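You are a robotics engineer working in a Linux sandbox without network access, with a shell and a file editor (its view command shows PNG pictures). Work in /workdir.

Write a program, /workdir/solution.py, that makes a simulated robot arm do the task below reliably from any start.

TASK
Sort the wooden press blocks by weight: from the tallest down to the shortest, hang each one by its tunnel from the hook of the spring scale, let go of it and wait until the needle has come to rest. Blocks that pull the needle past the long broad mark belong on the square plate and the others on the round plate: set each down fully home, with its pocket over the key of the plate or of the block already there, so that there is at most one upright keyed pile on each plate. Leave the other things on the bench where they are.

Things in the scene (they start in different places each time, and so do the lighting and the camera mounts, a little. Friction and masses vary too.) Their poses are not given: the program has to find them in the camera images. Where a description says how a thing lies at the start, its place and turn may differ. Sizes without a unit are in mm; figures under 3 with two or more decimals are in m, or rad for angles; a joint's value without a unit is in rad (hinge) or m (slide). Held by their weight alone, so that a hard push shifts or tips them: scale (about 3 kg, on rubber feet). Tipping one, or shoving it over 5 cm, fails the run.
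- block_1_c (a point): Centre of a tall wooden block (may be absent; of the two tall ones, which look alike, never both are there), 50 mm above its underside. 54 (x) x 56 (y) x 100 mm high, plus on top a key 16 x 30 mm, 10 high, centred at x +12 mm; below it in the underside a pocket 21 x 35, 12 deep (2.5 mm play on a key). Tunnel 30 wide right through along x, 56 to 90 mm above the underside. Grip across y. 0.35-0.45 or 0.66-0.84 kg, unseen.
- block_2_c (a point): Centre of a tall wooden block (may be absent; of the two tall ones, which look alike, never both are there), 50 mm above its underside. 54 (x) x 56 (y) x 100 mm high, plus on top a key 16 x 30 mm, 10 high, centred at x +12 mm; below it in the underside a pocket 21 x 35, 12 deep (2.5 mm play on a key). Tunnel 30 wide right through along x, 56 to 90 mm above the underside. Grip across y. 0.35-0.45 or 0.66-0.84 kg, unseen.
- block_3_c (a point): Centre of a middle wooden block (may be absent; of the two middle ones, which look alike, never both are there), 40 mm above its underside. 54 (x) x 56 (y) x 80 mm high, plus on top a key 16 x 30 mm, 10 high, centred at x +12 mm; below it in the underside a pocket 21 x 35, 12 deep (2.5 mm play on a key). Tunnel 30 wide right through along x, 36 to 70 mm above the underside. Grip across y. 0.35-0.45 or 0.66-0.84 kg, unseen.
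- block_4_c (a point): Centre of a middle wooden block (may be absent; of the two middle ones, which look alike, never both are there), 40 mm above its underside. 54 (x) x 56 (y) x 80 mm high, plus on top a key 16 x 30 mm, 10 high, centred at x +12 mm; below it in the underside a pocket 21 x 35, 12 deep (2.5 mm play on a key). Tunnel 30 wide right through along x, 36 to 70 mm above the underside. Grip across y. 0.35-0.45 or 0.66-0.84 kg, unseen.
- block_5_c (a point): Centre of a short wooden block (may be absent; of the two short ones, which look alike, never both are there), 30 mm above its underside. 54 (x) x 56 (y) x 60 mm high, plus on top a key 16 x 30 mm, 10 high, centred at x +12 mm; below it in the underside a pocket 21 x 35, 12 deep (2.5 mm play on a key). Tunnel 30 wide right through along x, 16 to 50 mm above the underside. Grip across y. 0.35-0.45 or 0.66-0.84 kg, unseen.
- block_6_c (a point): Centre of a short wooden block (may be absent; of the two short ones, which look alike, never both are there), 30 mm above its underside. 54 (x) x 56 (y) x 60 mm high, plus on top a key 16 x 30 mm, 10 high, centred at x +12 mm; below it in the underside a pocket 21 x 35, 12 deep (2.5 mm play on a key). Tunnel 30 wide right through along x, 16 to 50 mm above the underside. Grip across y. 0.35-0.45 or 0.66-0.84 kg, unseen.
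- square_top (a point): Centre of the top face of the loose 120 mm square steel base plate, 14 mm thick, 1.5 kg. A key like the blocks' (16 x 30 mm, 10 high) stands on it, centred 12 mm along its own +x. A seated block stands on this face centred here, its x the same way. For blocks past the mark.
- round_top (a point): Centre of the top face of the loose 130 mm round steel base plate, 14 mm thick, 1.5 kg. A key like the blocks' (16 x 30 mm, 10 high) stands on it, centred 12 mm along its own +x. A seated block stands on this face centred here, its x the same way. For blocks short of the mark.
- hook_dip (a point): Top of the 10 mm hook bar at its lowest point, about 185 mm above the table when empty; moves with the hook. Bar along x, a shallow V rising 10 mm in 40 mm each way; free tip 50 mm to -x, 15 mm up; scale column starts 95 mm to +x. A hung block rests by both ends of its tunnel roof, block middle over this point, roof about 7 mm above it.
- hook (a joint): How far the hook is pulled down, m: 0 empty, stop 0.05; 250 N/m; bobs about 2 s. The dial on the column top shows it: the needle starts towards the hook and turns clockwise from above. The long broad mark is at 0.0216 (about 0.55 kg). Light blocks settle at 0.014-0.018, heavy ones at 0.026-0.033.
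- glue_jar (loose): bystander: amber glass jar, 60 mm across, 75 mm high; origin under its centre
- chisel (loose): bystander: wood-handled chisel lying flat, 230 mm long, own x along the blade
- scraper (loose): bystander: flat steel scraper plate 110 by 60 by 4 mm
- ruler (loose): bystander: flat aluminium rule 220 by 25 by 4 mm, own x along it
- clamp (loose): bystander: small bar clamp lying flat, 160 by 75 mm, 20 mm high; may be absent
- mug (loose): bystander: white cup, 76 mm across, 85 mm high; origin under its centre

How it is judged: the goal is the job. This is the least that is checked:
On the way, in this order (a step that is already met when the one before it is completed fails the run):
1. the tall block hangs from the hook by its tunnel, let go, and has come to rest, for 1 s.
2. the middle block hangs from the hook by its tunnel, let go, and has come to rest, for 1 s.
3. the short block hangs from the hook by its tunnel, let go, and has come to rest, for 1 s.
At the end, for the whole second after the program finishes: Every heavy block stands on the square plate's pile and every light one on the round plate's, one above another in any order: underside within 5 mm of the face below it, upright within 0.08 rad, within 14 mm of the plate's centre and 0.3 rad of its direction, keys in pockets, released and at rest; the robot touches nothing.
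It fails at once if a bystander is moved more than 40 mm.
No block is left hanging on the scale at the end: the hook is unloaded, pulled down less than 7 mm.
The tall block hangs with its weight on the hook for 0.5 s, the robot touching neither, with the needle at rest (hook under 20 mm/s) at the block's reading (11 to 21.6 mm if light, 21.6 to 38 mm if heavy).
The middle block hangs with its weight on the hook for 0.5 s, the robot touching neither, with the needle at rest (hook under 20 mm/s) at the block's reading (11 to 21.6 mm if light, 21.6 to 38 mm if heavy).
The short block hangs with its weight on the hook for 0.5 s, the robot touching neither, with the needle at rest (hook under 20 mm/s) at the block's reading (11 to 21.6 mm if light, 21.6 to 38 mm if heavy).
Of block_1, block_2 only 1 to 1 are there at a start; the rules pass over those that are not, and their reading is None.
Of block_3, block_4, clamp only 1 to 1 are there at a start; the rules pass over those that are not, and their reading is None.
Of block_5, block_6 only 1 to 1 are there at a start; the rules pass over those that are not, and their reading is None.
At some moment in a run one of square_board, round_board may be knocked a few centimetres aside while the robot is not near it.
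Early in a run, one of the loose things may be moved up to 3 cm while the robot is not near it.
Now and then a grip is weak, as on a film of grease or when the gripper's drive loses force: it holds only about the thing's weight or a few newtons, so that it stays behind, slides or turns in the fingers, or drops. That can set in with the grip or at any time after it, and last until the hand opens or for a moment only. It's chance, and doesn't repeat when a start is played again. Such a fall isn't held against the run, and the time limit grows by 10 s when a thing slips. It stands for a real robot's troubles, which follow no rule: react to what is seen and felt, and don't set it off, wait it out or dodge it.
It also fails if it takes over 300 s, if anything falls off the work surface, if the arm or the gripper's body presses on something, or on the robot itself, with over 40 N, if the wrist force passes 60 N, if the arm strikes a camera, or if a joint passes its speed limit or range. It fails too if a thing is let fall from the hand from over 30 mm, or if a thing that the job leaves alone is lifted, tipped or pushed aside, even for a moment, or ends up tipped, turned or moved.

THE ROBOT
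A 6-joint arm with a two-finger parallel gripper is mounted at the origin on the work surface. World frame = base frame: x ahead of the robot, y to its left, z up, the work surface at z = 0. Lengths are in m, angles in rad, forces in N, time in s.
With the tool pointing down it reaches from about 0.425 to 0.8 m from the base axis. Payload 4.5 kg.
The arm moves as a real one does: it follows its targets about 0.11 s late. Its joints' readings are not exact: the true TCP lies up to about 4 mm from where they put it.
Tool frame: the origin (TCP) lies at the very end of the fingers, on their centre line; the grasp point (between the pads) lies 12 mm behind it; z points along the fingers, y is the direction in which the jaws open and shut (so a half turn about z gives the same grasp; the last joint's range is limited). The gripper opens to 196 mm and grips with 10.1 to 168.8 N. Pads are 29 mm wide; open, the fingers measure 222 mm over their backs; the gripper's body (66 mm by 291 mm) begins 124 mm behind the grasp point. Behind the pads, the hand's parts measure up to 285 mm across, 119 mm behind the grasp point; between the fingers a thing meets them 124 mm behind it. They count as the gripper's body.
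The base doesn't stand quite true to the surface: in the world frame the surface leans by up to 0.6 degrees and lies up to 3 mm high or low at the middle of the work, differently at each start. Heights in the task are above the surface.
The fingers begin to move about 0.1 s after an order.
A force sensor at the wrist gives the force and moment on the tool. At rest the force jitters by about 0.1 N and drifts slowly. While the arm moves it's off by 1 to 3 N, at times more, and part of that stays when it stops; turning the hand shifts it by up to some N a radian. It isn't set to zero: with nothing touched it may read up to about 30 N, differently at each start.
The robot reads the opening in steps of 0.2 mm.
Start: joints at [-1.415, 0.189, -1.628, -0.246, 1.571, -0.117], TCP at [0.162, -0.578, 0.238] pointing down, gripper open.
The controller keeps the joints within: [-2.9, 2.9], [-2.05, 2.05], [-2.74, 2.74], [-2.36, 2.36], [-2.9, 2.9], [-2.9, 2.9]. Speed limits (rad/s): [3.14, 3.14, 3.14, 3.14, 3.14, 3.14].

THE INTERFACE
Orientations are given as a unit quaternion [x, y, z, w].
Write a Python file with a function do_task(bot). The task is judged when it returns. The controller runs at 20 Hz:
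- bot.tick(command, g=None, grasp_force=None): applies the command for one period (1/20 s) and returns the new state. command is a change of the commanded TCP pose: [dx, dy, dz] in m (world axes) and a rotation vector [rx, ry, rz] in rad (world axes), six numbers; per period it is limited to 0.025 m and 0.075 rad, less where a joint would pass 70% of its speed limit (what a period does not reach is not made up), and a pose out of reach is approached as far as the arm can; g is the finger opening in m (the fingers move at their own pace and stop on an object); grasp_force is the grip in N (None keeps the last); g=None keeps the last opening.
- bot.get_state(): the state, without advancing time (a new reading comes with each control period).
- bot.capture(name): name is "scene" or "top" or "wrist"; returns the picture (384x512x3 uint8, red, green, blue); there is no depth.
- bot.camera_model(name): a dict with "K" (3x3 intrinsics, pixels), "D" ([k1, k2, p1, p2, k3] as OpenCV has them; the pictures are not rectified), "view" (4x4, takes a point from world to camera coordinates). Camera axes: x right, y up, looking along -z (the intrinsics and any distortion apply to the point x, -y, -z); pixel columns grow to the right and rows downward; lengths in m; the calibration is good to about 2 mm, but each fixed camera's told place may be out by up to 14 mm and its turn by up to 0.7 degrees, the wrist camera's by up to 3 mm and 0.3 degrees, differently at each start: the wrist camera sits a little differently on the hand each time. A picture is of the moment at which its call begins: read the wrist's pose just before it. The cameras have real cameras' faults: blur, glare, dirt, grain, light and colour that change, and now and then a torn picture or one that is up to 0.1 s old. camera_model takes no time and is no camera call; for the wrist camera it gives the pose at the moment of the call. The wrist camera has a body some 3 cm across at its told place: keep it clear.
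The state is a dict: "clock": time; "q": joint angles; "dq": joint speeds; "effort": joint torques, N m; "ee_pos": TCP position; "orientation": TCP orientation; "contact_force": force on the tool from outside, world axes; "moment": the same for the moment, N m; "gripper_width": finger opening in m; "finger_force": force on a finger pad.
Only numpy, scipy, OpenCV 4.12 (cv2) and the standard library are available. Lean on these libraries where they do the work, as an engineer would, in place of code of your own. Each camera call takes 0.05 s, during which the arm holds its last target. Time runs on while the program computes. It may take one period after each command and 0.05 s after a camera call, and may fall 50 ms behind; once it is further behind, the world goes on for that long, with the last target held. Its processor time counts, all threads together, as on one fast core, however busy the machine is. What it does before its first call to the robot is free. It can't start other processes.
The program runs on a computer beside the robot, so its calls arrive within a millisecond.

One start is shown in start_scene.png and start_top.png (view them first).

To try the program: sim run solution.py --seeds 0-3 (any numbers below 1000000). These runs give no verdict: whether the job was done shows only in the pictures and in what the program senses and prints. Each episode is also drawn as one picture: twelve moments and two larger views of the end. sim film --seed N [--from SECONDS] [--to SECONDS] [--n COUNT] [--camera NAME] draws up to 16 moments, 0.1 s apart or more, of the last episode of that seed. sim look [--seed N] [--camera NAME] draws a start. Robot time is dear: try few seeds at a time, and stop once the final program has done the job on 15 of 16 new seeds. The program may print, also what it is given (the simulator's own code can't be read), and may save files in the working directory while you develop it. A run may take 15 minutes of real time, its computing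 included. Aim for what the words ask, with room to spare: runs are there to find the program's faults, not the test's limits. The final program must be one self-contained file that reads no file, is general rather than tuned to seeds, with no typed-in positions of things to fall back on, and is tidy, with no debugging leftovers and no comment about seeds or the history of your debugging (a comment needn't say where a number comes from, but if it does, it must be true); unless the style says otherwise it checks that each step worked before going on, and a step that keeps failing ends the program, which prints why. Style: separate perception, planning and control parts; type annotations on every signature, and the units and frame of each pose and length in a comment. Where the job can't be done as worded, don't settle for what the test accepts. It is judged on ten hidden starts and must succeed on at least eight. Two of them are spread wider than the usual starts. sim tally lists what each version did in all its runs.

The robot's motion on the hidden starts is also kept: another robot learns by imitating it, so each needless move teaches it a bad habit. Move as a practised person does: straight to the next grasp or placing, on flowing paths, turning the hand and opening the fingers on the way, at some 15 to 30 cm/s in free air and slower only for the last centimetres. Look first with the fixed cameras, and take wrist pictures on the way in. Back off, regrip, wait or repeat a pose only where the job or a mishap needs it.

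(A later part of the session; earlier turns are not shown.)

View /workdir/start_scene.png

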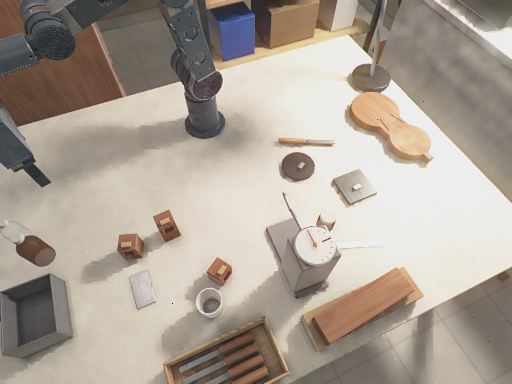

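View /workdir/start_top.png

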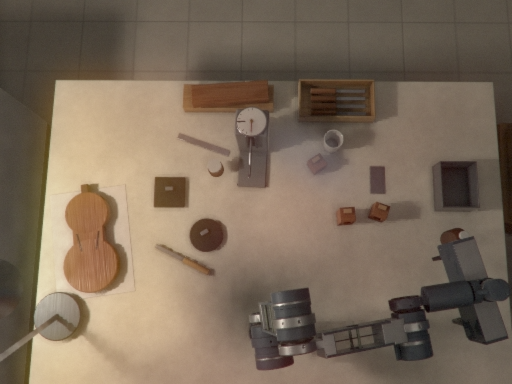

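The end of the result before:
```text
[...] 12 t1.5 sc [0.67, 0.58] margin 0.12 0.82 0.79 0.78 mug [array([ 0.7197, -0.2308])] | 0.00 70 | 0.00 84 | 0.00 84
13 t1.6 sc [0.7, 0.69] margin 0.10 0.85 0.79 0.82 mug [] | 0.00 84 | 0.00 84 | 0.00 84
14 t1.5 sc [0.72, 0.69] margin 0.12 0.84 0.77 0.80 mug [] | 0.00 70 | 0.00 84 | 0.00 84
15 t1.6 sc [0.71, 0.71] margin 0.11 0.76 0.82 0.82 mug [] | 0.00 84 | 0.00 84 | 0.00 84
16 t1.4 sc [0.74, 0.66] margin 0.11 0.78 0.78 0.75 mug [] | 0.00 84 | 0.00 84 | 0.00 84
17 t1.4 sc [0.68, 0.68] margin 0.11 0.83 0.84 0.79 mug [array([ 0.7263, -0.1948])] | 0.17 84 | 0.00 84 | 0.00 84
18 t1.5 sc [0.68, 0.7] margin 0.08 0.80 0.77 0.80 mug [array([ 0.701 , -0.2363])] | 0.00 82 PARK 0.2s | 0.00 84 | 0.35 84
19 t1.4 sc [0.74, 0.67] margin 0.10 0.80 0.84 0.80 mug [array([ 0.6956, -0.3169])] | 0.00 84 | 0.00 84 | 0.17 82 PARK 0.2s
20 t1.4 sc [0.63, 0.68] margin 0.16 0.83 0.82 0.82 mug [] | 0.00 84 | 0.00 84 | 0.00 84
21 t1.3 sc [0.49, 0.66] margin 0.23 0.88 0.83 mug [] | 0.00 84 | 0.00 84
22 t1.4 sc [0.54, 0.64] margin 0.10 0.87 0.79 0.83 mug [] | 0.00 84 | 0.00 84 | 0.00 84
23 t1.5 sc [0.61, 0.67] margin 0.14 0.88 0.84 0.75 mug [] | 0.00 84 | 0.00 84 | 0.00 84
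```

```bash
cd /workdir; PYTHONPATH=dev python3 - <<'E'
from ed import sub
sub('src/d_world.py','[self.anchor if gripped else self.pose], 0.008','[self.pose] + [self.anchor] * gripped, 0.008')
E
cat > dev/run.sh <<'E'
#!/bin/bash
cd /workdir; cat src/*.py > solution.py
one() { (cat solution.py; echo "SEED=$1"; cat dev/tail.py $EXTRA) > dev/w$1.py; sim run dev/w$1.py --seeds $1 2>&1| grep -v -e '^1 run' -e printed: | sed 's/(forces smoothed.*limit)//' > dev/o$1.txt; rm dev/w$1.py; }
export -f one; printf '%s\n' "$@" | xargs -P 3 -I{} bash -c 'one {}'
for i in "$@"; do cat dev/o$i.txt; rm dev/o$i.txt; done
E
time dev/run.sh 1 5 12 18 11 14
```

```text
seed 1: ran (52.69 s, 1.64 s of it while the program computed)
  peaks : {'wrist_N': 10.66, 'joint_speed': 0.46}
      read 9.2+1.5 dz -0.1 tilt [9.37 9.17]
      touch 16.3 True [0.46 0.2  0.44] F [-2.65 -2.53 13.06]
      seat err [ 0.54  0.2   0.44 -2.38 -9.51  0.04] 0
    The tall block pulls the hook down 16.3 mm; seated on the round plate.
      read 25.3+1.5 dz -1.9 tilt [ 4.21 10.71]
      touch 32.2 True [ 0.85  0.05 -2.32] F [-2.48 -0.44 12.43]
      seat err [ 0.96  0.04 -2.32  0.55 -2.95  0.03] 0
    The middle block pulls the hook down 16.9 mm; seated on the round plate.
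      read 41.4+1.6 dz -1.9 tilt [ 2.72 17.89]
      touch 49.9 True [ 0.26  0.14 -1.63] F [-1.23 -4.95 12.85]
      seat err [ 0.28  0.14 -1.63  6.04 -8.36  0.06] 0
    The short block pulls the hook down 28.6 mm; seated on the square plate.
seed 1 drawn, picture: /workdir/pics/film_38_1.png
seed 5: ran (41.04 s, 1.44 s of it while the program computed)
  peaks : {'wrist_N': 10.13, 'joint_speed': 0.56}
      grip 1.7 [ 0.34  0.   -0.94] [ 4.1   0.   66.72] 0.056 0.084
    15.7 s, tall block: the block was not seen hanging at rest.
      found 15.8 True [445.56 -96.97  67.08] [0.04 0.01 1.  ]
    20.6 s, tall block: the block was not seen hanging at rest.
      found 20.6 True [451.59 -95.61  72.32] [-0. -0.  1.]
    25.4 s, tall block: the block was not seen hanging at rest.
      found 25.4 True [451.59 -95.61  72.32] [-0. -0.  1.]
    30.1 s, tall block: the block was not seen hanging at rest.
      found 30.2 True [451.59 -95.61  72.32] [-0. -0.  1.]
    34.9 s, tall block: the block was not seen hanging at rest.
      found 34.9 True [451.59 -95.61  72.32] [-0. -0.  1.]
    39.6 s, tall block: the block was not seen hanging at rest.
    Stopped: 6 tries with the tall block failed, the last because the block was not seen hanging at rest.
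seed 5 drawn, picture: /workdir/pics/film_39_5.png
seed 12: ran (56.7 s, 1.45 s of it while the program computed)
  peaks : {'wrist_N': 16.26, 'joint_speed': 0.33}
      grip 1.8 [ 0.  0. -1.] [ 0.  0. 66.] 0.056 0.07
      read 10.5+1.5 dz 3.4 tilt [-1.08  2.99]
      touch 16.9 True [ 1.07 -0.37  0.94] F [-2.66  0.2  12.3 ]
      seat err [ 1.26 -0.37  0.94  1.39 -6.32 -0.03] 0
    The tall block pulls the hook down 16.3 mm; seated on the round plate.
      read 26.4+1.8 dz -3.7 tilt [-4.39 25.72]
      stopped to confirm 32.8 False
    33.2 s, middle block: the pile is not where it was seen.
      touch 36.4 True [ 0.47  0.69 -1.74] F [-1.47 -1.03  9.06]
      seat err [ 0.56  0.74 -1.74  2.07 -7.16 -0.01] 0
    The middle block pulls the hook down 28.6 mm; seated on the square plate.
      read 46.5+1.6 dz -0.2 tilt [17.03  7.14]
      touch 54.1 True [ 0.81  0.62 -0.69] F [-1.45 -0.73  9.76]
      seat err [ 0.88  0.65 -0.69  0.69 -1.    0.  ] 0
    The short block pulls the hook down 30.9 mm; seated on the square plate.
seed 12 drawn, picture: /workdir/pics/film_37_12.png
seed 18: ran (82.55 s, 1.85 s of it while the program computed)
  peaks : {'wrist_N': 14.38, 'joint_speed': 0.45}
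      grip 1.7 [ 0. -0. -1.] [ 0. 10. 66.] 0.054 0.082
      touch 8.5 True [ 0.68 -0.85  6.25] F [-2.48  2.8  15.48]
      parked 6.3 [ 0.33 -0.31  0.  ]
      read 17.1+1.5 dz 2.6 tilt [-5.62  7.09]
      touch 24.6 True [ 1.13  0.29 -0.11] F [-1.68 -0.24 11.42]
      seat err [ 1.34  0.34 -0.11  6.12 -0.92  0.13] 0
    The tall block pulls the hook down 30.0 mm; seated on the square plate.
      read 34.3+1.8 dz -1.4 tilt [-1.9   5.93]
      touch 41.8 True [ 1.03  0.31 -1.04] F [-4.12 -2.26 15.97]
      seat err [ 1.21  0.33 -1.04  0.23 -0.33  0.11] 0
    The middle block pulls the hook down 30.3 mm; seated on the square plate.
      grip 42.6 [ 0.34  0.   -0.94] [ 4.1   0.   26.72] 0.056 0.084
    57.3 s, short block: the block was not seen hanging at rest.
      found 57.4 True [481.54 -96.39 116.03] [-0.  0.  1.]
    62.1 s, short block: the block was not seen hanging at rest.
      found 62.1 True [481.54 -96.39 116.03] [-0.  0.  1.]
    66.8 s, short block: the block was not seen hanging at rest.
      found 66.9 True [481.54 -96.39 116.03] [-0.  0.  1.]
    71.6 s, short block: the block was not seen hanging at rest.
      found 71.6 True [481.54 -96.39 116.03] [-0.  0.  1.]
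    76.3 s, short block: the block was not seen hanging at rest.
      found 76.4 True [481.54 -96.39 116.03] [-0.  0.  1.]
    81.1 s, short block: the block was not seen hanging at rest.
    Stopped: 6 tries with the short block failed, the last because the block was not seen hanging at rest.
seed 18 drawn, picture: /workdir/pics/film_40_18.png
seed 11: ran (40.1 s, 1.35 s of it while the program computed)
  peaks : {'wrist_N': 10.27, 'joint_speed': 0.54}
      read 10.2+3.0 dz -1.7 tilt [ -1.02 -58.6 ]
      touch 19.2 True [1.03 0.5  0.35] F [-2.32 -0.69 14.06]
      seat err [ 1.28  0.5   0.35 12.9  -2.66  4.56] 0
    The tall block pulls the hook down 26.6 mm; seated on the square plate.
      read 29.3+1.5 dz -2.1 tilt [-7.04 19.92]
      touch 37.3 True [0.71 0.67 1.59] F [-2.3  -0.78 11.61]
      seat err [0.79 0.7  1.59 7.97 4.47 4.51] 0
    The short block pulls the hook down 14.0 mm; seated on the round plate.
seed 11 drawn, picture: /workdir/pics/film_41_11.png
seed 14: ran (51.49 s, 1.24 s of it while the program computed)
  peaks : {'wrist_N': 10.49, 'joint_speed': 0.48}
      grip 1.6 [ 0.  0. -1.] [ 0.  0. 66.] 0.056 0.07
      read 9.1+1.5 dz 0.6 tilt [-2.53 18.34]
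      touch 16.7 True [0.92 0.5  0.34] F [-1.23 -0.25 10.31]
      seat err [1.15 0.53 0.34 6.84 1.4  0.  ] 0
    The tall block pulls the hook down 16.3 mm; seated on the round plate.
      read 26.3+2.6 dz 0.1 tilt [-1.51 14.14]
      touch 34.3 True [ 0.31 -0.13 -0.9 ] F [-6.31  1.18 11.66]
      seat err [ 0.37 -0.14 -0.9   2.02  3.25 -0.05] 0
    The middle block pulls the hook down 26.9 mm; seated on the square plate.
      read 41.6+1.5 dz -0.2 tilt [-2.56  7.19]
      touch 49.0 True [ 0.87  0.4  -0.93] F [-1.77 -1.13 11.89]
      seat err [ 0.96  0.4  -0.93  0.64 -0.27 -0.03] 0
    The short block pulls the hook down 16.9 mm; seated on the round plate.
seed 14 drawn, picture: /workdir/pics/film_42_14.png

real	5m32.625s
user	0m0.284s
sys	0m0.099s
```

```bash
cd /workdir; python3 dev/ev.py 5 10.5 13.2; cp pics/a.png pics/b.png; python3 dev/ev.py 18 52.5 54;  python3 dev/ev.py 11 10.2 13.3;python3 dev/ev.py 12 30.5 34.5 | grep -v ' H '
```

View /workdir/pics/b.png

View /workdir/pics/a.png

```text
11.59 tall     v  1 MISS =>   451.9   -95.6   75.2 y 3.055 0 55ms
11.74 tall     v  1 MISS =>   451.9   -95.6   75.2 y 3.055 0 60ms
11.89 tall     v  1 MISS =>   451.9   -95.6   75.2 y 3.055 0 48ms
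12.04 tall     v  0 MISS =>   451.9   -95.6   75.2 y 3.055 0 40ms
12.19 tall     v  0 MISS =>   451.9   -95.6   75.2 y 3.055 0 39ms
12.34 tall     v  0 MISS =>   451.9   -95.6   75.2 y 3.055 0 35ms
12.49 tall     v  0 MISS =>   451.9   -95.6   75.2 y 3.055 0 39ms
12.64 tall     v  0 MISS =>   451.9   -95.6   75.2 y 3.055 0 36ms
12.79 tall     v  0 MISS =>   451.9   -95.6   75.2 y 3.055 0 40ms
12.94 tall     v  0 MISS =>   451.9   -95.6   75.2 y 3.055 0 36ms
13.09 tall     v  0 MISS =>   451.9   -95.6   75.2 y 3.055 0 40ms
53.17 short    v  2 MISS =>   481.6   -96.4  119.0 y 2.970 0 62ms
53.33 short    v  1 MISS =>   481.6   -96.4  119.0 y 2.970 0 47ms
53.48 short    v  1 MISS =>   481.6   -96.4  119.0 y 2.970 0 44ms
53.62 short    v  0 MISS =>   481.6   -96.4  119.0 y 2.970 0 49ms
53.77 short    v  0 MISS =>   481.6   -96.4  119.0 y 2.970 0 52ms
53.92 short    v  0 MISS =>   481.6   -96.4  119.0 y 2.970 0 56ms
10.29 tall     v  2   461.9    82.8   74.6 y-0.188 t   -5  -99 s0.77 sd 0.8 0.7 1.6 =>   461.9    82.8   74.6 y-0.188 0 60ms
10.44 tall     v  1   460.7    78.5   73.2 y-0.181 t   -3  -58 s0.80 sd 0.8 0.7 1.7 =>   460.7    78.5   73.2 y-0.181 0 8ms
10.59 tall     v  0   459.7    74.9   69.6 y-0.180 t    5  -22 s0.84 sd 0.8 0.6 1.6 =>   459.7    74.9   69.6 y-0.180 0 12ms
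10.74 tall     v  0   461.1    80.6   73.0 y-0.180 t   -6  -81 s0.77 sd 0.7 0.7 1.6 =>   461.2    80.6   73.6 y-0.183 1 8ms
10.89 tall     v  0   461.0    80.3   72.7 y-0.186 t   -2  -76 s0.77 sd 0.8 0.7 1.7 =>   461.2    80.5   73.4 y-0.184 1 8ms
11.04 tall     v  0   460.0    75.8   71.8 y-0.184 t    5  -29 s0.81 sd 0.8 0.7 1.6 =>   461.2    80.5   73.4 y-0.184 0 8ms
11.19 tall     v  0   460.6    78.3   71.8 y-0.182 t   -1  -56 s0.82 sd 0.8 0.7 1.6 =>   460.6    78.6   72.6 y-0.182 1 8ms
11.34 tall     v  0   461.2    80.6   73.6 y-0.185 t   -3  -79 s0.77 sd 0.8 0.7 1.7 =>   460.7    78.9   72.7 y-0.183 1 8ms
11.49 tall     v  0   460.5    77.8   71.8 y-0.182 t   -0  -51 s0.83 sd 0.8 0.7 1.6 =>   460.5    78.2   72.3 y-0.182 1 11ms
11.64 tall     v  0   460.3    77.4   71.2 y-0.180 t   -0  -48 s0.84 sd 0.8 0.7 1.6 =>   460.5    78.1   72.0 y-0.182 1 8ms
11.79 tall     v  0   460.8    79.7   71.6 y-0.179 t   -5  -72 s0.76 sd 0.8 0.7 1.8 =>   460.6    78.7   72.3 y-0.182 1 12ms
11.94 tall     v  0   460.7    78.9   72.2 y-0.183 t   -1  -62 s0.81 sd 0.8 0.7 1.6 =>   460.7    78.9   72.2 y-0.182 1 11ms
12.09 tall     v  0   460.5    77.9   72.1 y-0.182 t    1  -51 s0.84 sd 0.8 0.7 1.6 =>   460.5    78.2   72.1 y-0.182 1 12ms
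12.24 tall     v  0   460.7    78.6   71.9 y-0.181 t   -1  -60 s0.79 sd 0.8 0.7 1.7 =>   460.6    78.6   72.1 y-0.182 1 7ms
12.39 tall     v  0   460.7    78.7   72.1 y-0.182 t   -2  -60 s0.82 sd 0.8 0.7 1.6 =>   460.7    78.6   72.1 y-0.182 1 8ms
12.54 tall     v  0   460.6    78.6   72.1 y-0.181 t   -1  -59 s0.82 sd 0.8 0.7 1.6 =>   460.6    78.4   71.9 y-0.181 1 8ms
12.69 tall     v  0   460.6    78.6   71.6 y-0.179 t   -2  -61 s0.80 sd 0.8 0.7 1.7 =>   460.6    78.5   71.9 y-0.181 1 12ms
12.84 tall     v  1   460.7    78.6   72.1 y-0.180 t   -1  -60 s0.81 sd 0.8 0.7 1.6 =>   460.7    78.7   72.0 y-0.181 1 8ms
12.99 tall     v  0   460.6    78.6   72.3 y-0.182 t   -0  -59 s0.80 sd 0.8 0.7 1.6 =>   460.6    78.6   72.1 y-0.181 1 11ms
13.14 tall     v  0   460.7    78.7   72.2 y-0.181 t   -1  -60 s0.80 sd 0.8 0.7 1.6 =>   460.6    78.5   72.1 y-0.181 1 11ms
31.26 square   v257 MISS =>   392.8   478.5    0.0 y 0.024 0 24ms
31.56 square   v262 MISS =>   392.8   478.5    0.0 y 0.024 0 24ms
31.86 square   v260 MISS =>   392.8   478.5    0.0 y 0.024 0 24ms
32.21 square   v247 MISS =>   392.8   478.5    0.0 y 0.024 0 20ms
32.36 square   v121 MISS =>   392.8   478.5    0.0 y 0.024 0 20ms
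32.51 square   v 88 MISS =>   392.8   478.5    0.0 y 0.024 0 20ms
32.66 square   v 92 MISS =>   392.8   478.5    0.0 y 0.024 0 20ms
33.16 square   v  5 MISS =>   392.8   478.5    0.0 y 0.024 0 28ms
33.21 square   v  5 MISS =>   392.8   478.5    0.0 y 0.024 0 23ms
33.26 square   v  5 MISS =>   392.8   478.5    0.0 y 0.024 0 24ms
33.31 square   v  5 MISS =>   392.8   478.5    0.0 y 0.024 0 24ms
33.61 square   v  1   455.1   489.5    1.6 y 0.024 t    4    0 s0.76 sd 0.6 0.5 1.4 =>   455.1   489.5    1.6 y 0.024 0 4ms
33.96 square   v242   454.8   489.4    2.3 y 0.028 t    5    1 s0.84 sd 1.2 0.6 2.2 =>   455.0   489.5    2.0 y 0.026 1 4ms
34.11 square   v 93   454.8   489.5    2.9 y 0.026 t    5    1 s0.91 sd 0.8 0.6 1.9 =>   454.9   489.5    2.2 y 0.026 1 4ms
34.26 square   v 81   455.0   489.5    2.8 y 0.027 t    6    1 s0.90 sd 0.6 0.6 1.9 =>   454.9   489.5    2.4 y 0.026 1 4ms
34.41 square   v 91   455.0   489.5    2.3 y 0.026 t    7    1 s0.88 sd 0.6 0.6 1.9 =>   454.9   489.5    2.3 y 0.026 1 4ms
```

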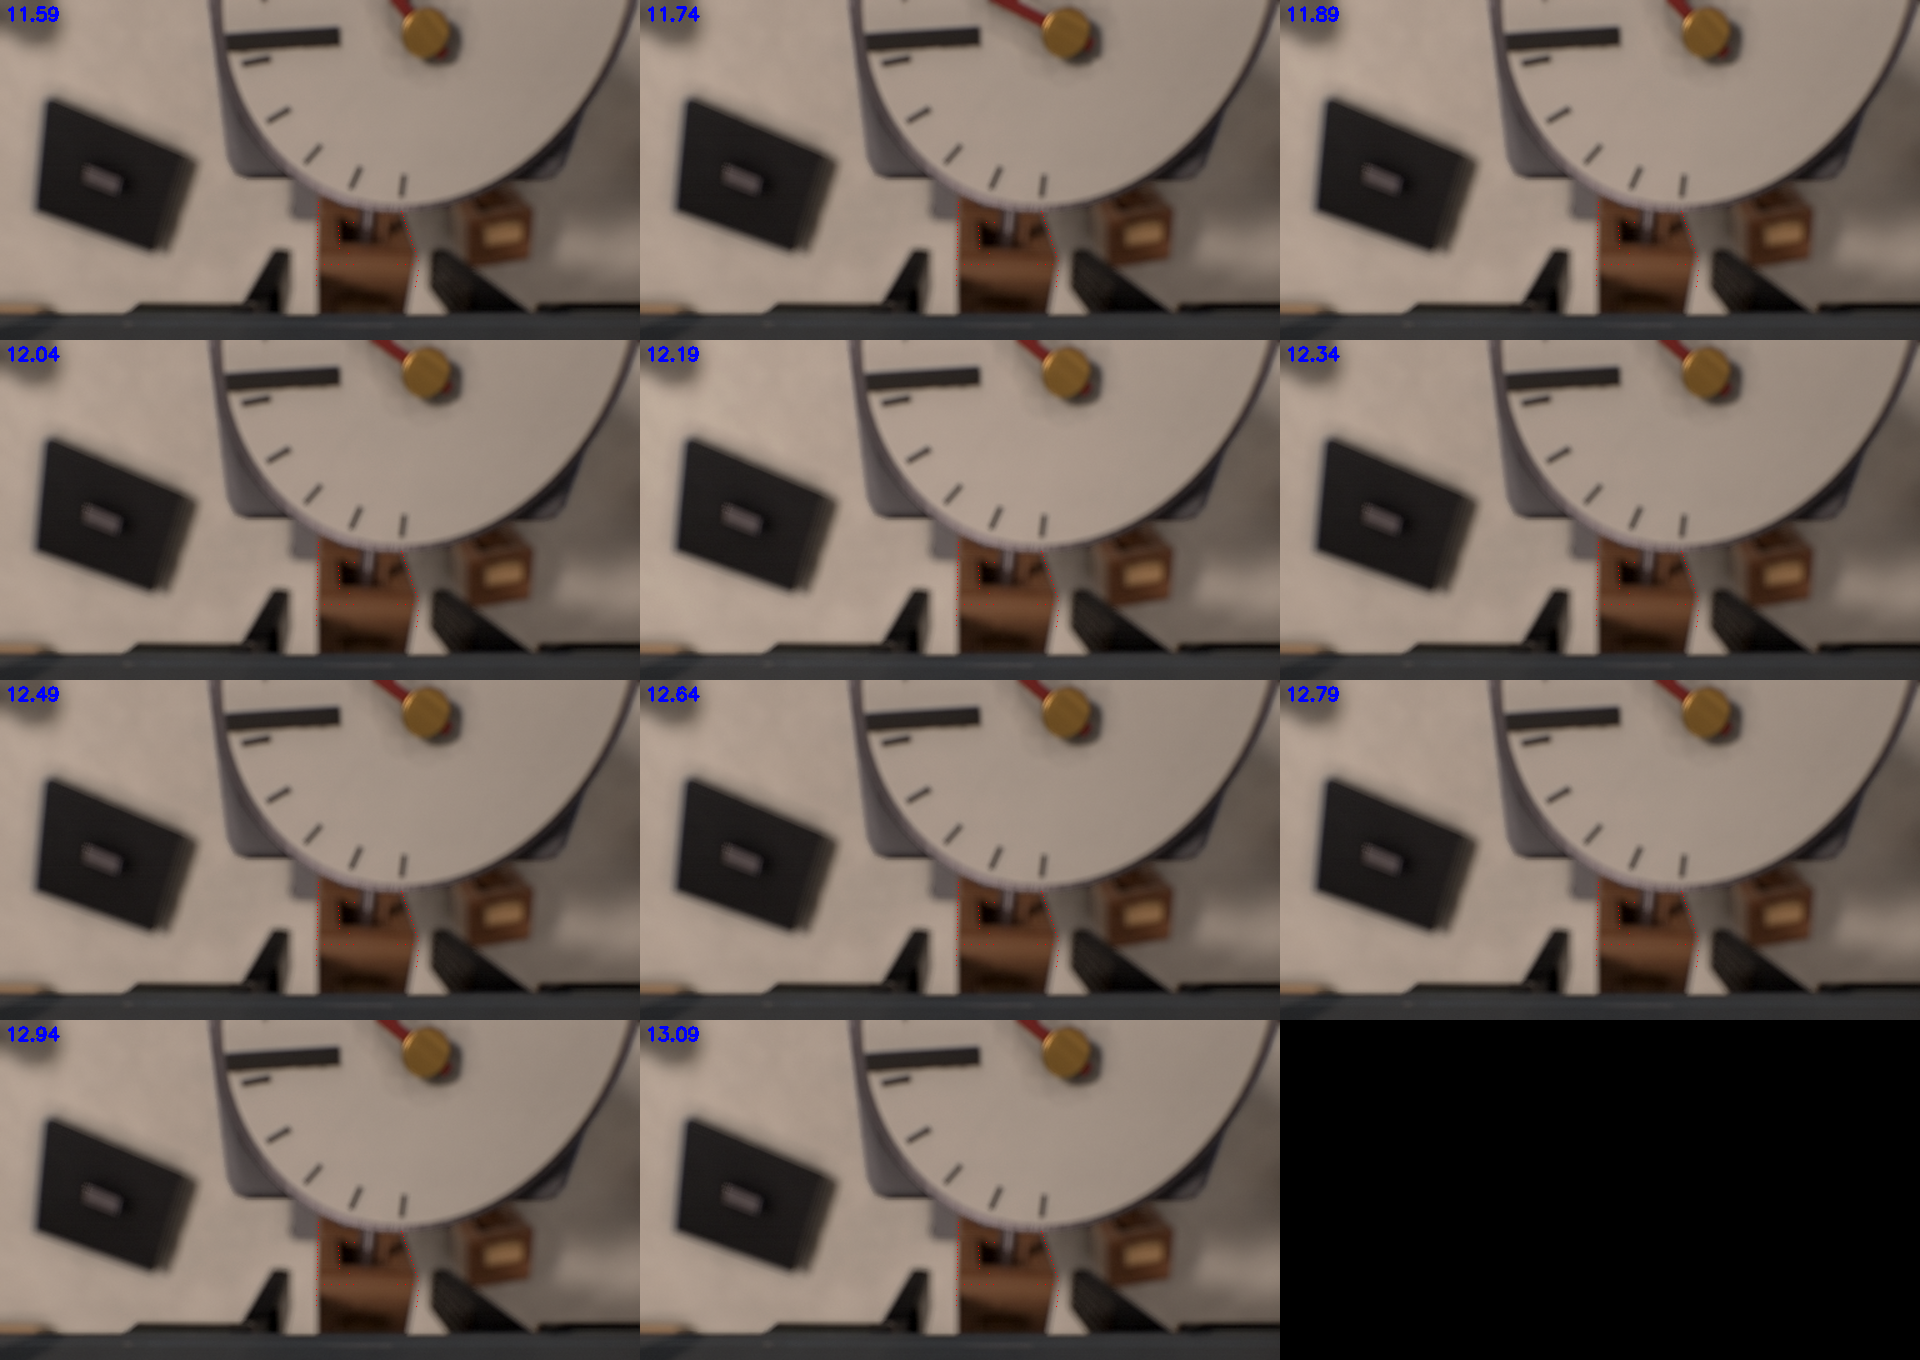

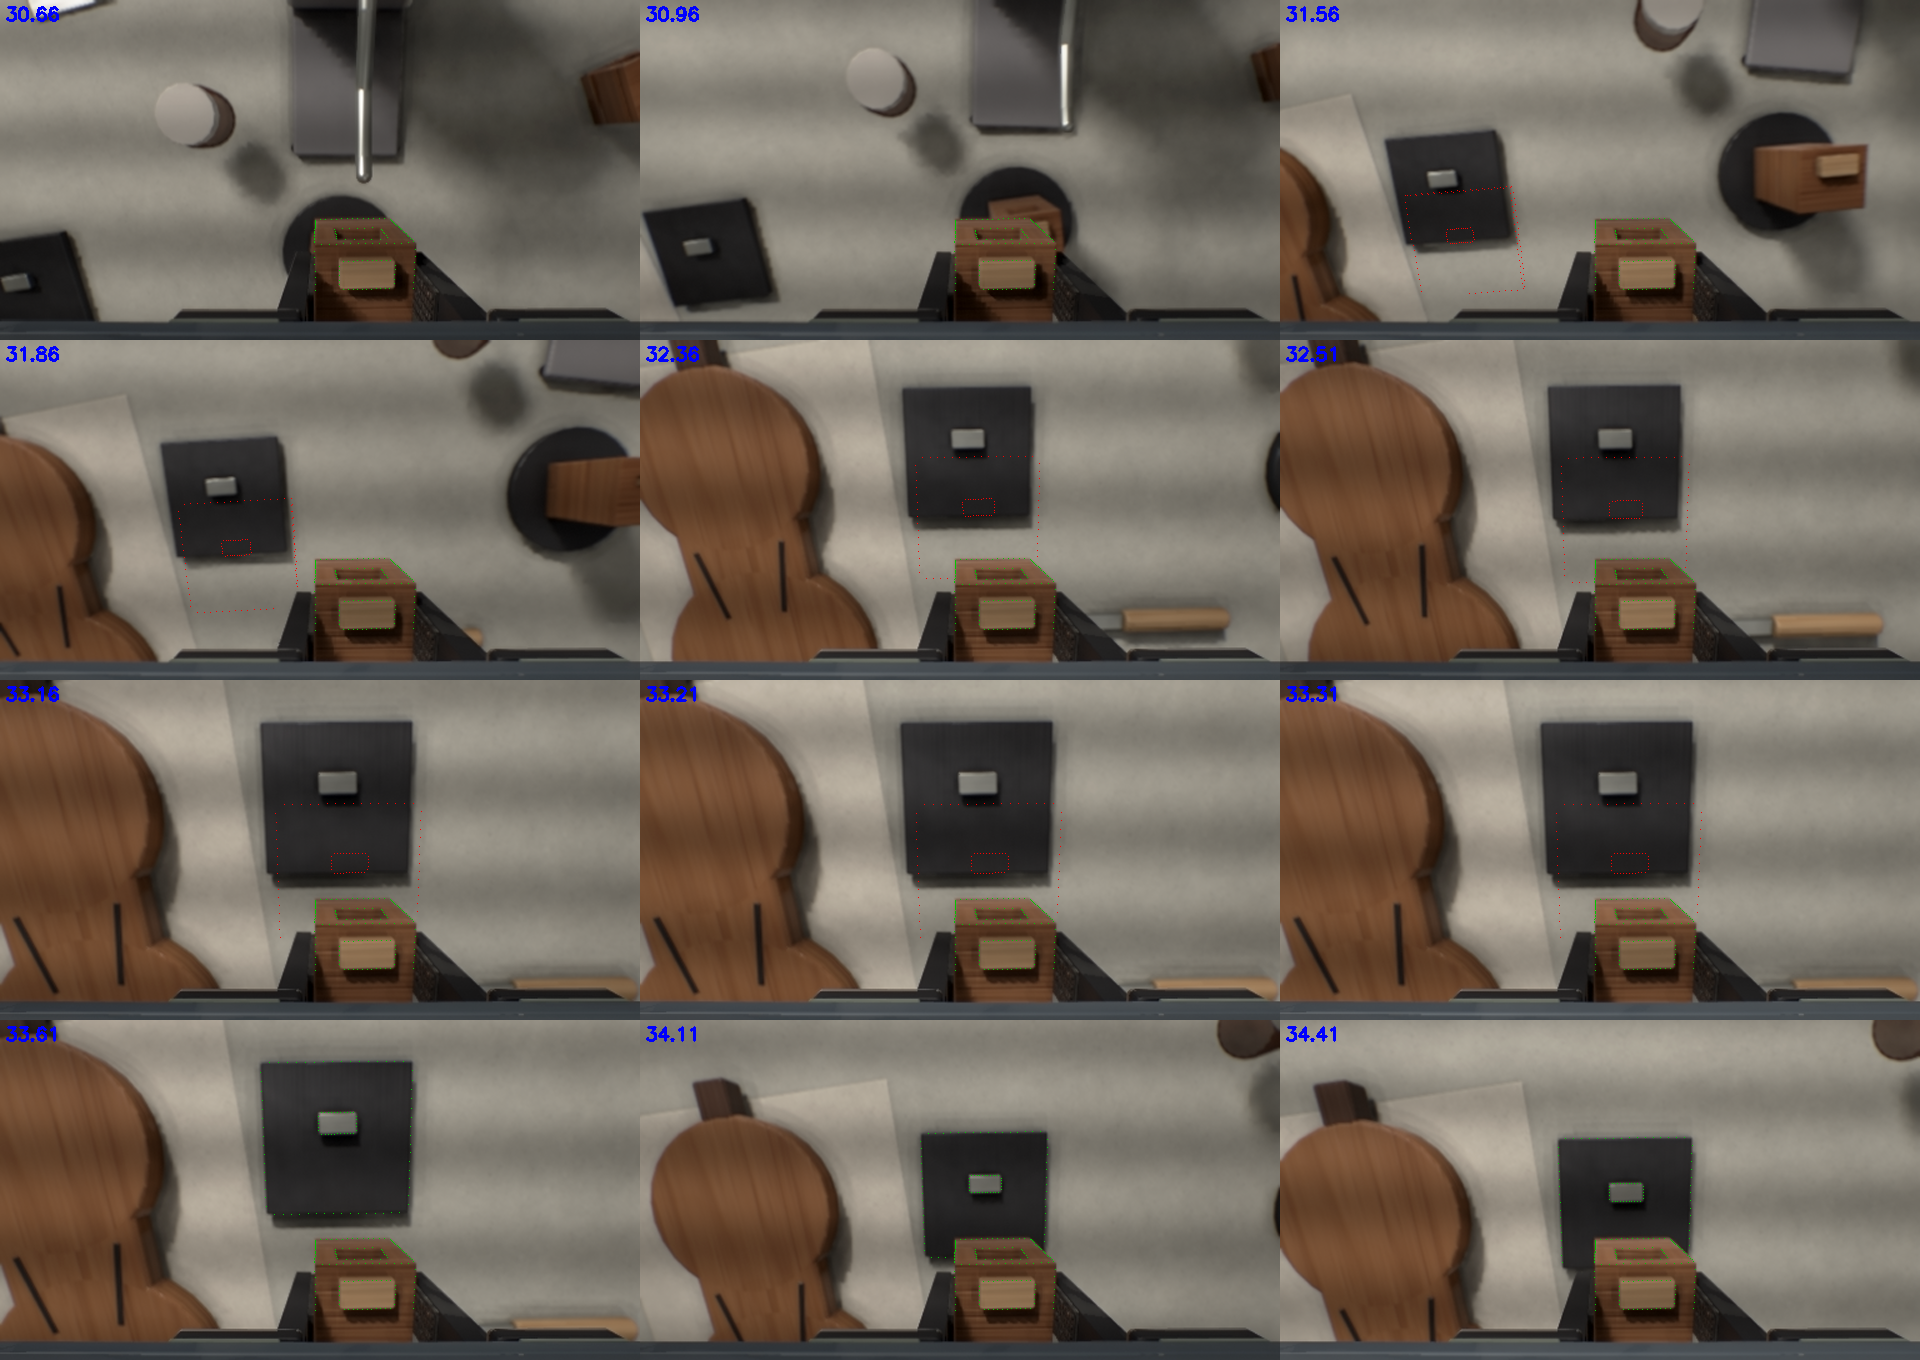

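```bash
cd /workdir; PYTHONPATH=dev python3 - <<'E'
from ed import sub
sub('src/a_geometry.py','''"""The two fingers and the gripper's body (tool frame) at an opening (m)."""''','''"""The two fingers at an opening (m), and as much of the body as blocks the wrist camera's view (tool frame)."""''',
'((-0.033, -0.146, -0.235), (0.033, 0.146, -FINGER_LENGTH))','((-0.028, -0.146, -0.235), (0.028, 0.146, -FINGER_LENGTH))')
sub('src/e_plan.py',('    hand = hand_boxes(opening)','def sampled'),'''    return joined([hand_boxes(opening), boxes(((-0.038, -0.151, -0.24), (0.038, 0.151, 0.005 - FINGER_LENGTH)),
                                              ((-0.05, -0.05, -0.37), (0.05, 0.05, -0.23)),
                                              (WRIST_EYE - 0.025, WRIST_EYE + 0.025))])


''',"\n\n\nclass Waypoint","\nWRIST_EYE = np.array([0.08, -0.025, -0.246])  # m, tool frame: about where the wrist camera sits\n\n\nclass Waypoint",
('def hook_route','def possible_grips'),'''def hook_route(scale: Pose, shape: Shape, pull: float, others: Boxes) -> Route:
    """Thread a block over the hook of a scale and lower it until the hook is down by a pull (m).

    Once the tip is inside, the roof stays close to the bar: if it touches, the spring gives way, whereas the tunnel's
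    floor would lift the scale. The run-up is cut short if other things stand in it. All in the world frame.
    """
    dip = squared(scale @ make_pose(HOOK_HEIGHT * Z)) @ make_pose((ROOF_DEPTH - shape.height) * Z)
    load = boxes(((-BLOCK_HALF[0], -0.058, 0), (BLOCK_HALF[0], 0.058, shape.height)))
    start = next((x for x in (-0.12, -0.104) if gaps(load.placed(dip @ make_pose((x, 0, 0.025))), others)[0] > 0.01),
                 -0.089)
    steps = [(start, 0.026, FAST), (max(start + 0.001, -0.095), 0.025, SLOW), (-0.068, 0.023, SLOW),
             (-0.035, 0.017, SLOW), (0.0, 0.012, SLOW), (0.0, ROOF_OVER_DIP - pull, 0.06)]
    return [Waypoint(dip @ make_pose((middle, 0, roof)), speed) for middle, roof, speed in steps]


def pile_route(top: Thing, shape: Shape, hand: Pose) -> Route:
    """Down onto the top thing of a pile (world frame), from so far behind that the camera sees its key past the block.

    The hand is the TCP's pose in the block's frame.
    """
    seat = squared(top.pose @ make_pose(top.shape.height * Z))
    ahead, eye = unit(hand[:3, 0] * (1, 1, 0)), transform(hand, WRIST_EYE)
    shadow = max(eye @ ahead + (BLOCK_HALF[0] - eye @ ahead) * (eye[2] + 0.04) / (eye[2] - z) for z in (0, shape.height))
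    back = float(np.clip(shadow + 0.02, 0.03, 0.09))
    steps = [(-1.3 * back, max(0.07, CRUISE_HEIGHT - seat[2, 3]), FAST), (-back, 0.04, 0.11), (0.0, 0.021, SLOW),
             (0.0, 0.0, SLOW)]
    return [Waypoint(seat @ make_pose(along * ahead + up * Z), speed) for along, up, speed in steps]


''',
'''    points = [(top - 0.022 * Z, 0.0), (top - 0.008 * Z, 0.3)] if block[2, 2] > 0.9 else [(middle, 0.0)]
''','''    points = [(middle, 0.0)]
    if block[2, 2] > 0.9:
        points = [(top - depth * Z + along * X, cost + 20 * abs(along))
                  for depth, cost in ((0.022, 0.0), (0.008, 0.3)) for along in (0.0, -0.011, 0.011)]
''','''        for (point, depth_cost), (room, room_cost) in itertools.product(points, ((0.014, 0.0), (0.007, 0.12))):
''','''        centred = [(point, cost) for point, cost in points if point @ jaw == 0]
        for (point, point_cost), (room, room_cost) in itertools.product(centred, ((0.014, 0.0), (0.007, 0.12))):
''','+ depth_cost','+ point_cost')
sub('src/d_world.py','''    def recheck''','''    def search_reach(self, thing: Thing) -> float:
        """How far (m) from its pose to look for a thing, without taking one block for another."""
        rivals = [block for block in self.blocks.values() if block is not thing and block in self.exposed()]
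        apart = [np.linalg.norm((block.pose - thing.pose)[:2, 3]) for block in rivals if thing in self.blocks.values()]
        return float(np.clip(0.5 * min(apart, default=1.0), 0.04, 0.05 if thing in self.bystanders else 0.09))

    def recheck''','''0.15, 0.3)), 0.05, FLAT,
                       self''','''0.15, 0.3)), self.search_reach(thing),
                       FLAT, self''')
sub('src/b_match.py','stride = 1 if radius < 26 else 2','stride = 1 if radius < 26 else 2 if radius < 60 else 3')
sub('src/g_task.py','self.arm.velocity, 0.055, in_front','self.arm.velocity, reach, in_front',
'''            matches.append(''','''            reach = 0.025 if thing.freedom is LOOSE or thing is self.bench.scale else self.bench.search_reach(thing)
            matches.append(''',
('    def to_hook','    def pile'),'''    def to_hook(self, pull: float = HEAVY_PULL) -> Route:
        """The block's route onto the hook, pulled down by pull (m)."""
        return hook_route(self.bench.scale.pose, self.block.shape, pull, self.bench.solids(self.block, self.bench.scale))

''','''            facing = np.linalg.inv(self.block.pose) @ self.bench.scale.pose
            return self.to_hook(facing)''','''            return self.to_hook()''','self.take(self.to_hook)','self.take(lambda _: self.to_hook())')
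s=open('src/g_task.py').read().replace('self.to_hook(self.grip.hand, ','self.to_hook(').replace('self.to_hook(self.grip.hand)','self.to_hook()');open('src/g_task.py','w').write(s)
sub('dev/tail.py',("_wrap(Job,'seat'","_wrap(Job,'find_block'"),'',"    finally:\n","""    finally:
        T=r.ticks;w=[round(T[i][2]['clock'],1) for i in range(10,len(T)) if all(t[1]<.05 for t in T[i-9:i+1]) and T[i][2]['finger_force']<33]
        if w: print('  WEAK',w[0],w[-1],len(w))
""")
sub('dev/t_survey.py','j.plan_grip(j.to_hook)','j.plan_grip(lambda _:j.to_hook())','j.to_hook(g.hand)','j.to_hook()')
E
python3 dev/t_survey.py 0 24 | grep -v '84 | 0.00 84 | 0.00 84'; rm data/r_*; time dev/run.sh 5 12 18 6 13 16 22 2 7
```

```text
0 t1.5 sc [0.63, 0.66] margin 0.26 0.84 0.77 mug [] | 0.00 84 | 0.00 84
5 t1.4 sc [0.73, 0.71] margin 0.07 0.81 0.71 0.86 mug [] | 0.17 84 | 0.00 84 | 0.17 82 PARK 0.3s
6 t1.4 sc [0.5, 0.63] margin 0.16 0.86 0.87 0.84 mug [array([ 0.7425, -0.2956])] | 0.00 82 PARK 0.4s | 0.00 84 | 0.00 84
7 t1.2 sc [0.65, 0.66] margin 0.22 0.86 0.82 mug [] | 0.00 84 | 0.00 84
8 t1.4 sc [0.59, 0.69] margin 0.20 0.81 0.81 mug [array([ 0.6901, -0.2065])] | 0.35 84 | 0.00 84
10 t1.5 sc [0.72, 0.73] margin 0.21 0.81 0.82 mug [] | 0.00 84 | 0.00 84
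11 t1.4 sc [0.67, 0.72] margin 0.25 0.82 0.80 mug [] | 0.00 84 | 0.00 84
12 t1.3 sc [0.67, 0.58] margin 0.12 0.82 0.79 0.78 mug [array([ 0.7197, -0.2308])] | 0.00 70 | 0.00 84 | 0.00 84
14 t1.3 sc [0.72, 0.69] margin 0.12 0.84 0.77 0.80 mug [] | 0.00 70 | 0.00 84 | 0.00 84
18 t1.5 sc [0.68, 0.7] margin 0.08 0.80 0.77 0.80 mug [array([ 0.701 , -0.2363])] | 0.00 84 | 0.00 84 | 0.00 82 PARK 0.4s
19 t1.4 sc [0.74, 0.67] margin 0.10 0.80 0.84 0.80 mug [array([ 0.6956, -0.3169])] | 0.00 84 | 0.00 84 | 0.17 82 PARK 0.3s
21 t1.5 sc [0.49, 0.66] margin 0.23 0.88 0.83 mug [] | 0.00 84 | 0.00 84
seed 5: ran (64.94 s, 1.54 s of it while the program computed)
  peaks : {'wrist_N': 17.23, 'joint_speed': 0.44}
      grip 1.6 [ 0.17  0.   -0.98] [-8.92  0.   66.18] 0.056 0.084
      read 9.9+2.6 dz -4.3 tilt [ 5.45 26.6 ]
      touch 18.3 True [0.69 0.04 1.67] F [-3.17 -3.7  12.01]
    The tall block pulls the hook down 30.3 mm; seated on the square plate.
    23.5 s, middle block: the block slid in the fingers.
      touch 23.6 True [ 1.2  -1.15 10.46] F [-1.54  1.58  5.3 ]
      read 31.3+2.2 dz -4.0 tilt [ 18.18 -16.57]
      touch 39.3 True [ 0.77  0.51 -2.34] F [-1.48 -0.35 10.21]
    The middle block pulls the hook down 30.9 mm; seated on the square plate.
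      grip 40.0 [-0.    0.17 -0.98] [ 0.   12.08 26.18] 0.054 0.082
      touch 46.5 True [ 0.32 -0.86  3.23] F [-5.19  5.55 25.53]
      parked 44.2 [ 0.25 -0.37 -0.01]
      read 55.3+1.5 dz 1.5 tilt [ 34.55 -22.61]
      touch 62.4 True [0.78 0.34 1.03] F [-2.24  0.7   9.66]
    The short block pulls the hook down 26.9 mm; seated on the square plate.
      WEAK 23.2 23.6 6
seed 5 drawn, picture: /workdir/pics/film_44_5.png
seed 12: ran (54.83 s, 1.27 s of it while the program computed)
  peaks : {'wrist_N': 17.78, 'joint_speed': 0.33}
      grip 1.6 [ 0.  0. -1.] [ 0.  0. 66.] 0.056 0.07
      read 10.3+1.5 dz 3.5 tilt [25.36  2.87]
      touch 16.6 True [ 1.33 -0.41  1.09] F [-3.4   0.74 14.04]
    The tall block pulls the hook down 16.3 mm; seated on the round plate.
      stopped to confirm 23.7 True
      read 26.5+1.7 dz -1.0 tilt [33.49 25.76]
      touch 34.6 True [ 0.51  0.3  -4.53] F [-2.11 -1.58  9.91]
    The middle block pulls the hook down 28.6 mm; seated on the square plate.
      read 44.7+1.7 dz 0.2 tilt [51.8   2.73]
      touch 52.3 True [ 0.44  0.16 -0.43] F [-3.07 -4.77 13.32]
    The short block pulls the hook down 30.9 mm; seated on the square plate.
seed 12 drawn, picture: /workdir/pics/film_45_12.png
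seed 18: ran (65.56 s, 2.16 s of it while the program computed)
  peaks : {'wrist_N': 13.38, 'joint_speed': 0.41}
      read 9.9+1.5 dz 1.0 tilt [ 0.43 34.36]
    13.0 s, tall block: the block slid in the fingers.
      touch 20.4 True [ 1.4   0.45 -0.96] F [-7.92 -3.74 22.82]
    The tall block pulls the hook down 30.0 mm; seated on the square plate.
      read 30.0+1.6 dz -1.6 tilt [-1.01  8.51]
      touch 37.4 True [ 0.22  0.04 -0.82] F [-4.33 -1.42 12.17]
    The middle block pulls the hook down 30.3 mm; seated on the square plate.
      grip 38.1 [ 0. -0. -1.] [ 0. 10. 26.] 0.054 0.082
      touch 46.2 True [ 0.08 -0.63  0.37] F [-2.28  4.01 13.47]
      parked 43.5 [ 0.3  -0.34  0.  ]
      read 54.9+2.2 dz -3.0 tilt [-6.41 10.  ]
      touch 63.0 True [ 0.47  0.1  -0.31] F [-1.53 -1.8   9.74]
    The short block pulls the hook down 30.3 mm; seated on the square plate.
seed 18 drawn, picture: /workdir/pics/film_43_18.png
seed 6: ran (61.53 s, 1.73 s of it while the program computed)
  peaks : {'wrist_N': 10.18, 'joint_speed': 0.47}
      grip 1.8 [ 0. -0. -1.] [ 0. 10. 66.] 0.054 0.082
      touch 9.5 True [ 0.21 -0.47  6.72] F [ 0.37  4.68 11.88]
      parked 6.9 [ 0.45 -0.44  0.  ]
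      read 18.7+1.7 dz 5.5 tilt [-1.7  -4.35]
      touch 26.1 True [0.55 0.3  0.91] F [-3.32 -0.91 11.11]
    The tall block pulls the hook down 15.4 mm; seated on the round plate.
      read 35.4+1.5 dz -1.5 tilt [-4.45 -4.62]
      touch 42.5 True [ 0.86  0.14 -1.96] F [-1.96 -1.04 11.29]
    The middle block pulls the hook down 17.4 mm; seated on the round plate.
      read 51.4+1.5 dz 2.8 tilt [-16.25 -13.91]
      touch 58.9 True [0.4  0.17 0.32] F [-1.55 -4.46 11.  ]
    The short block pulls the hook down 32.0 mm; seated on the square plate.
seed 6 drawn, picture: /workdir/pics/film_46_6.png
seed 13: ran (49.85 s, 1.35 s of it while the program computed)
  peaks : {'wrist_N': 17.49, 'joint_speed': 0.57}
      read 9.7+1.5 dz -0.9 tilt [-10.21  -4.49]
      touch 16.4 True [1.46 0.1  0.14] F [-3.36 -0.64 16.47]
    The tall block pulls the hook down 14.0 mm; seated on the round plate.
      read 24.8+1.5 dz 0.5 tilt [-0.45 -0.43]
      touch 32.4 True [0.92 0.33 0.89] F [-1.28 -0.94 13.51]
    The middle block pulls the hook down 27.1 mm; seated on the square plate.
      read 40.9+1.5 dz -1.6 tilt [-8.89  0.57]
      touch 47.3 True [ 0.2  -0.03 -1.76] F [-5.65 -0.57 13.66]
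    The short block pulls the hook down 15.7 mm; seated on the round plate.
seed 13 drawn, picture: /workdir/pics/film_47_13.png
seed 16: ran (55.94 s, 1.44 s of it while the program computed)
  peaks : {'wrist_N': 10.71, 'joint_speed': 0.44}
      stopped to confirm 7.5 False
    7.9 s, tall block: the scale is not where it was seen.
      stopped to confirm 8.8 True
      read 11.7+1.5 dz 4.9 tilt [17.01 10.08]
      touch 19.2 True [ 0.74  0.31 -0.92] F [-1.4  -1.9   9.74]
    The tall block pulls the hook down 32.0 mm; seated on the square plate.
      read 28.6+1.5 dz -0.2 tilt [ 3.35 17.17]
      grip 30.1 [ 0.17  0.   -0.98] [-8.92  0.   46.18] 0.056 0.084
      touch 35.2 True [ 0.61 -0.18  2.56] F [-3.39  0.37  7.74]
    The middle block pulls the hook down 14.3 mm; seated on the round plate.
      read 43.1+1.5 dz -0.1 tilt [ 3.63 26.49]
      grip 44.6 [ 0.  0. -1.] [ 0.  0. 26.] 0.056 0.07
      stopped to confirm 47.5 False
    47.9 s, short block: the pile is not where it was seen.
      stopped to confirm 48.7 False
    49.1 s, short block: the pile is not where it was seen.
      stopped to confirm 50.0 False
    50.4 s, short block: the pile is not where it was seen.
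      stopped to confirm 51.3 False
    51.7 s, short block: the pile is not where it was seen.
      stopped to confirm 52.5 False
    52.9 s, short block: the pile is not where it was seen.
      stopped to confirm 53.8 False
    54.2 s, short block: the pile is not where it was seen.
    Stopped: 6 tries with the short block failed, the last because the pile is not where it was seen.
      WEAK 14.0 14.3 5
seed 16 drawn, picture: /workdir/pics/film_48_16.png
seed 22: ran (57.96 s, 1.41 s of it while the program computed)
  peaks : {'wrist_N': 12.51, 'joint_speed': 0.32}
      read 9.8+2.7 dz 1.3 tilt [-8.14 10.34]
      touch 18.4 True [ 0.88  0.11 -0.13] F [-0.37  0.71 12.2 ]
    The tall block pulls the hook down 32.6 mm; seated on the square plate.
      read 27.6+1.5 dz 1.9 tilt [-6.18  7.79]
      touch 36.1 True [ 0.56  0.95 -0.81] F [-1.62 -2.77 12.16]
    The middle block pulls the hook down 15.7 mm; seated on the round plate.
      stopped to confirm 44.6 True
      read 47.2+1.5 dz 0.1 tilt [-11.95  20.84]
      touch 55.4 True [ 0.27  0.74 -0.25] F [-0.73  0.17  8.36]
    The short block pulls the hook down 17.1 mm; seated on the round plate.
seed 22 drawn, picture: /workdir/pics/film_49_22.png
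seed 2: ran (54.97 s, 1.42 s of it while the program computed)
  peaks : {'wrist_N': 17.58, 'joint_speed': 0.4}
      read 10.2+1.6 dz -1.0 tilt [-15.13  -6.5 ]
      touch 17.9 True [1.05 0.45 1.05] F [-2.44 -1.49 12.15]
    The tall block pulls the hook down 26.6 mm; seated on the square plate.
      read 27.0+1.5 dz -1.6 tilt [ -3.49 -10.19]
      touch 33.8 True [ 1.22 -0.03  1.24] F [-6.74 -1.58 20.24]
    The middle block pulls the hook down 15.1 mm; seated on the round plate.
      read 45.1+1.5 dz -0.2 tilt [ -5.3  -29.83]
      touch 52.4 True [ 0.45  0.77 -0.1 ] F [-3.17 -2.54 11.71]
    The short block pulls the hook down 29.4 mm; seated on the square plate.
seed 2 drawn, picture: /workdir/pics/film_50_2.png
seed 7: ran (36.88 s, 1.43 s of it while the program computed)
  peaks : {'wrist_N': 18.52, 'joint_speed': 0.27}
      read 9.7+1.9 dz 0.8 tilt [-18.78 -12.08]
      touch 16.8 True [ 1.34 -0.03  1.07] F [-3.65 -1.81 17.17]
    The tall block pulls the hook down 16.0 mm; seated on the round plate.
      read 26.3+1.7 dz -0.8 tilt [10.34 -7.88]
      touch 34.2 True [ 0.07  0.06 -0.82] F [-2.79 -1.46  7.28]
    The short block pulls the hook down 30.9 mm; seated on the square plate.
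seed 7 drawn, picture: /workdir/pics/film_51_7.png

real	5m37.233s
user	0m0.437s
sys	0m0.106s
```

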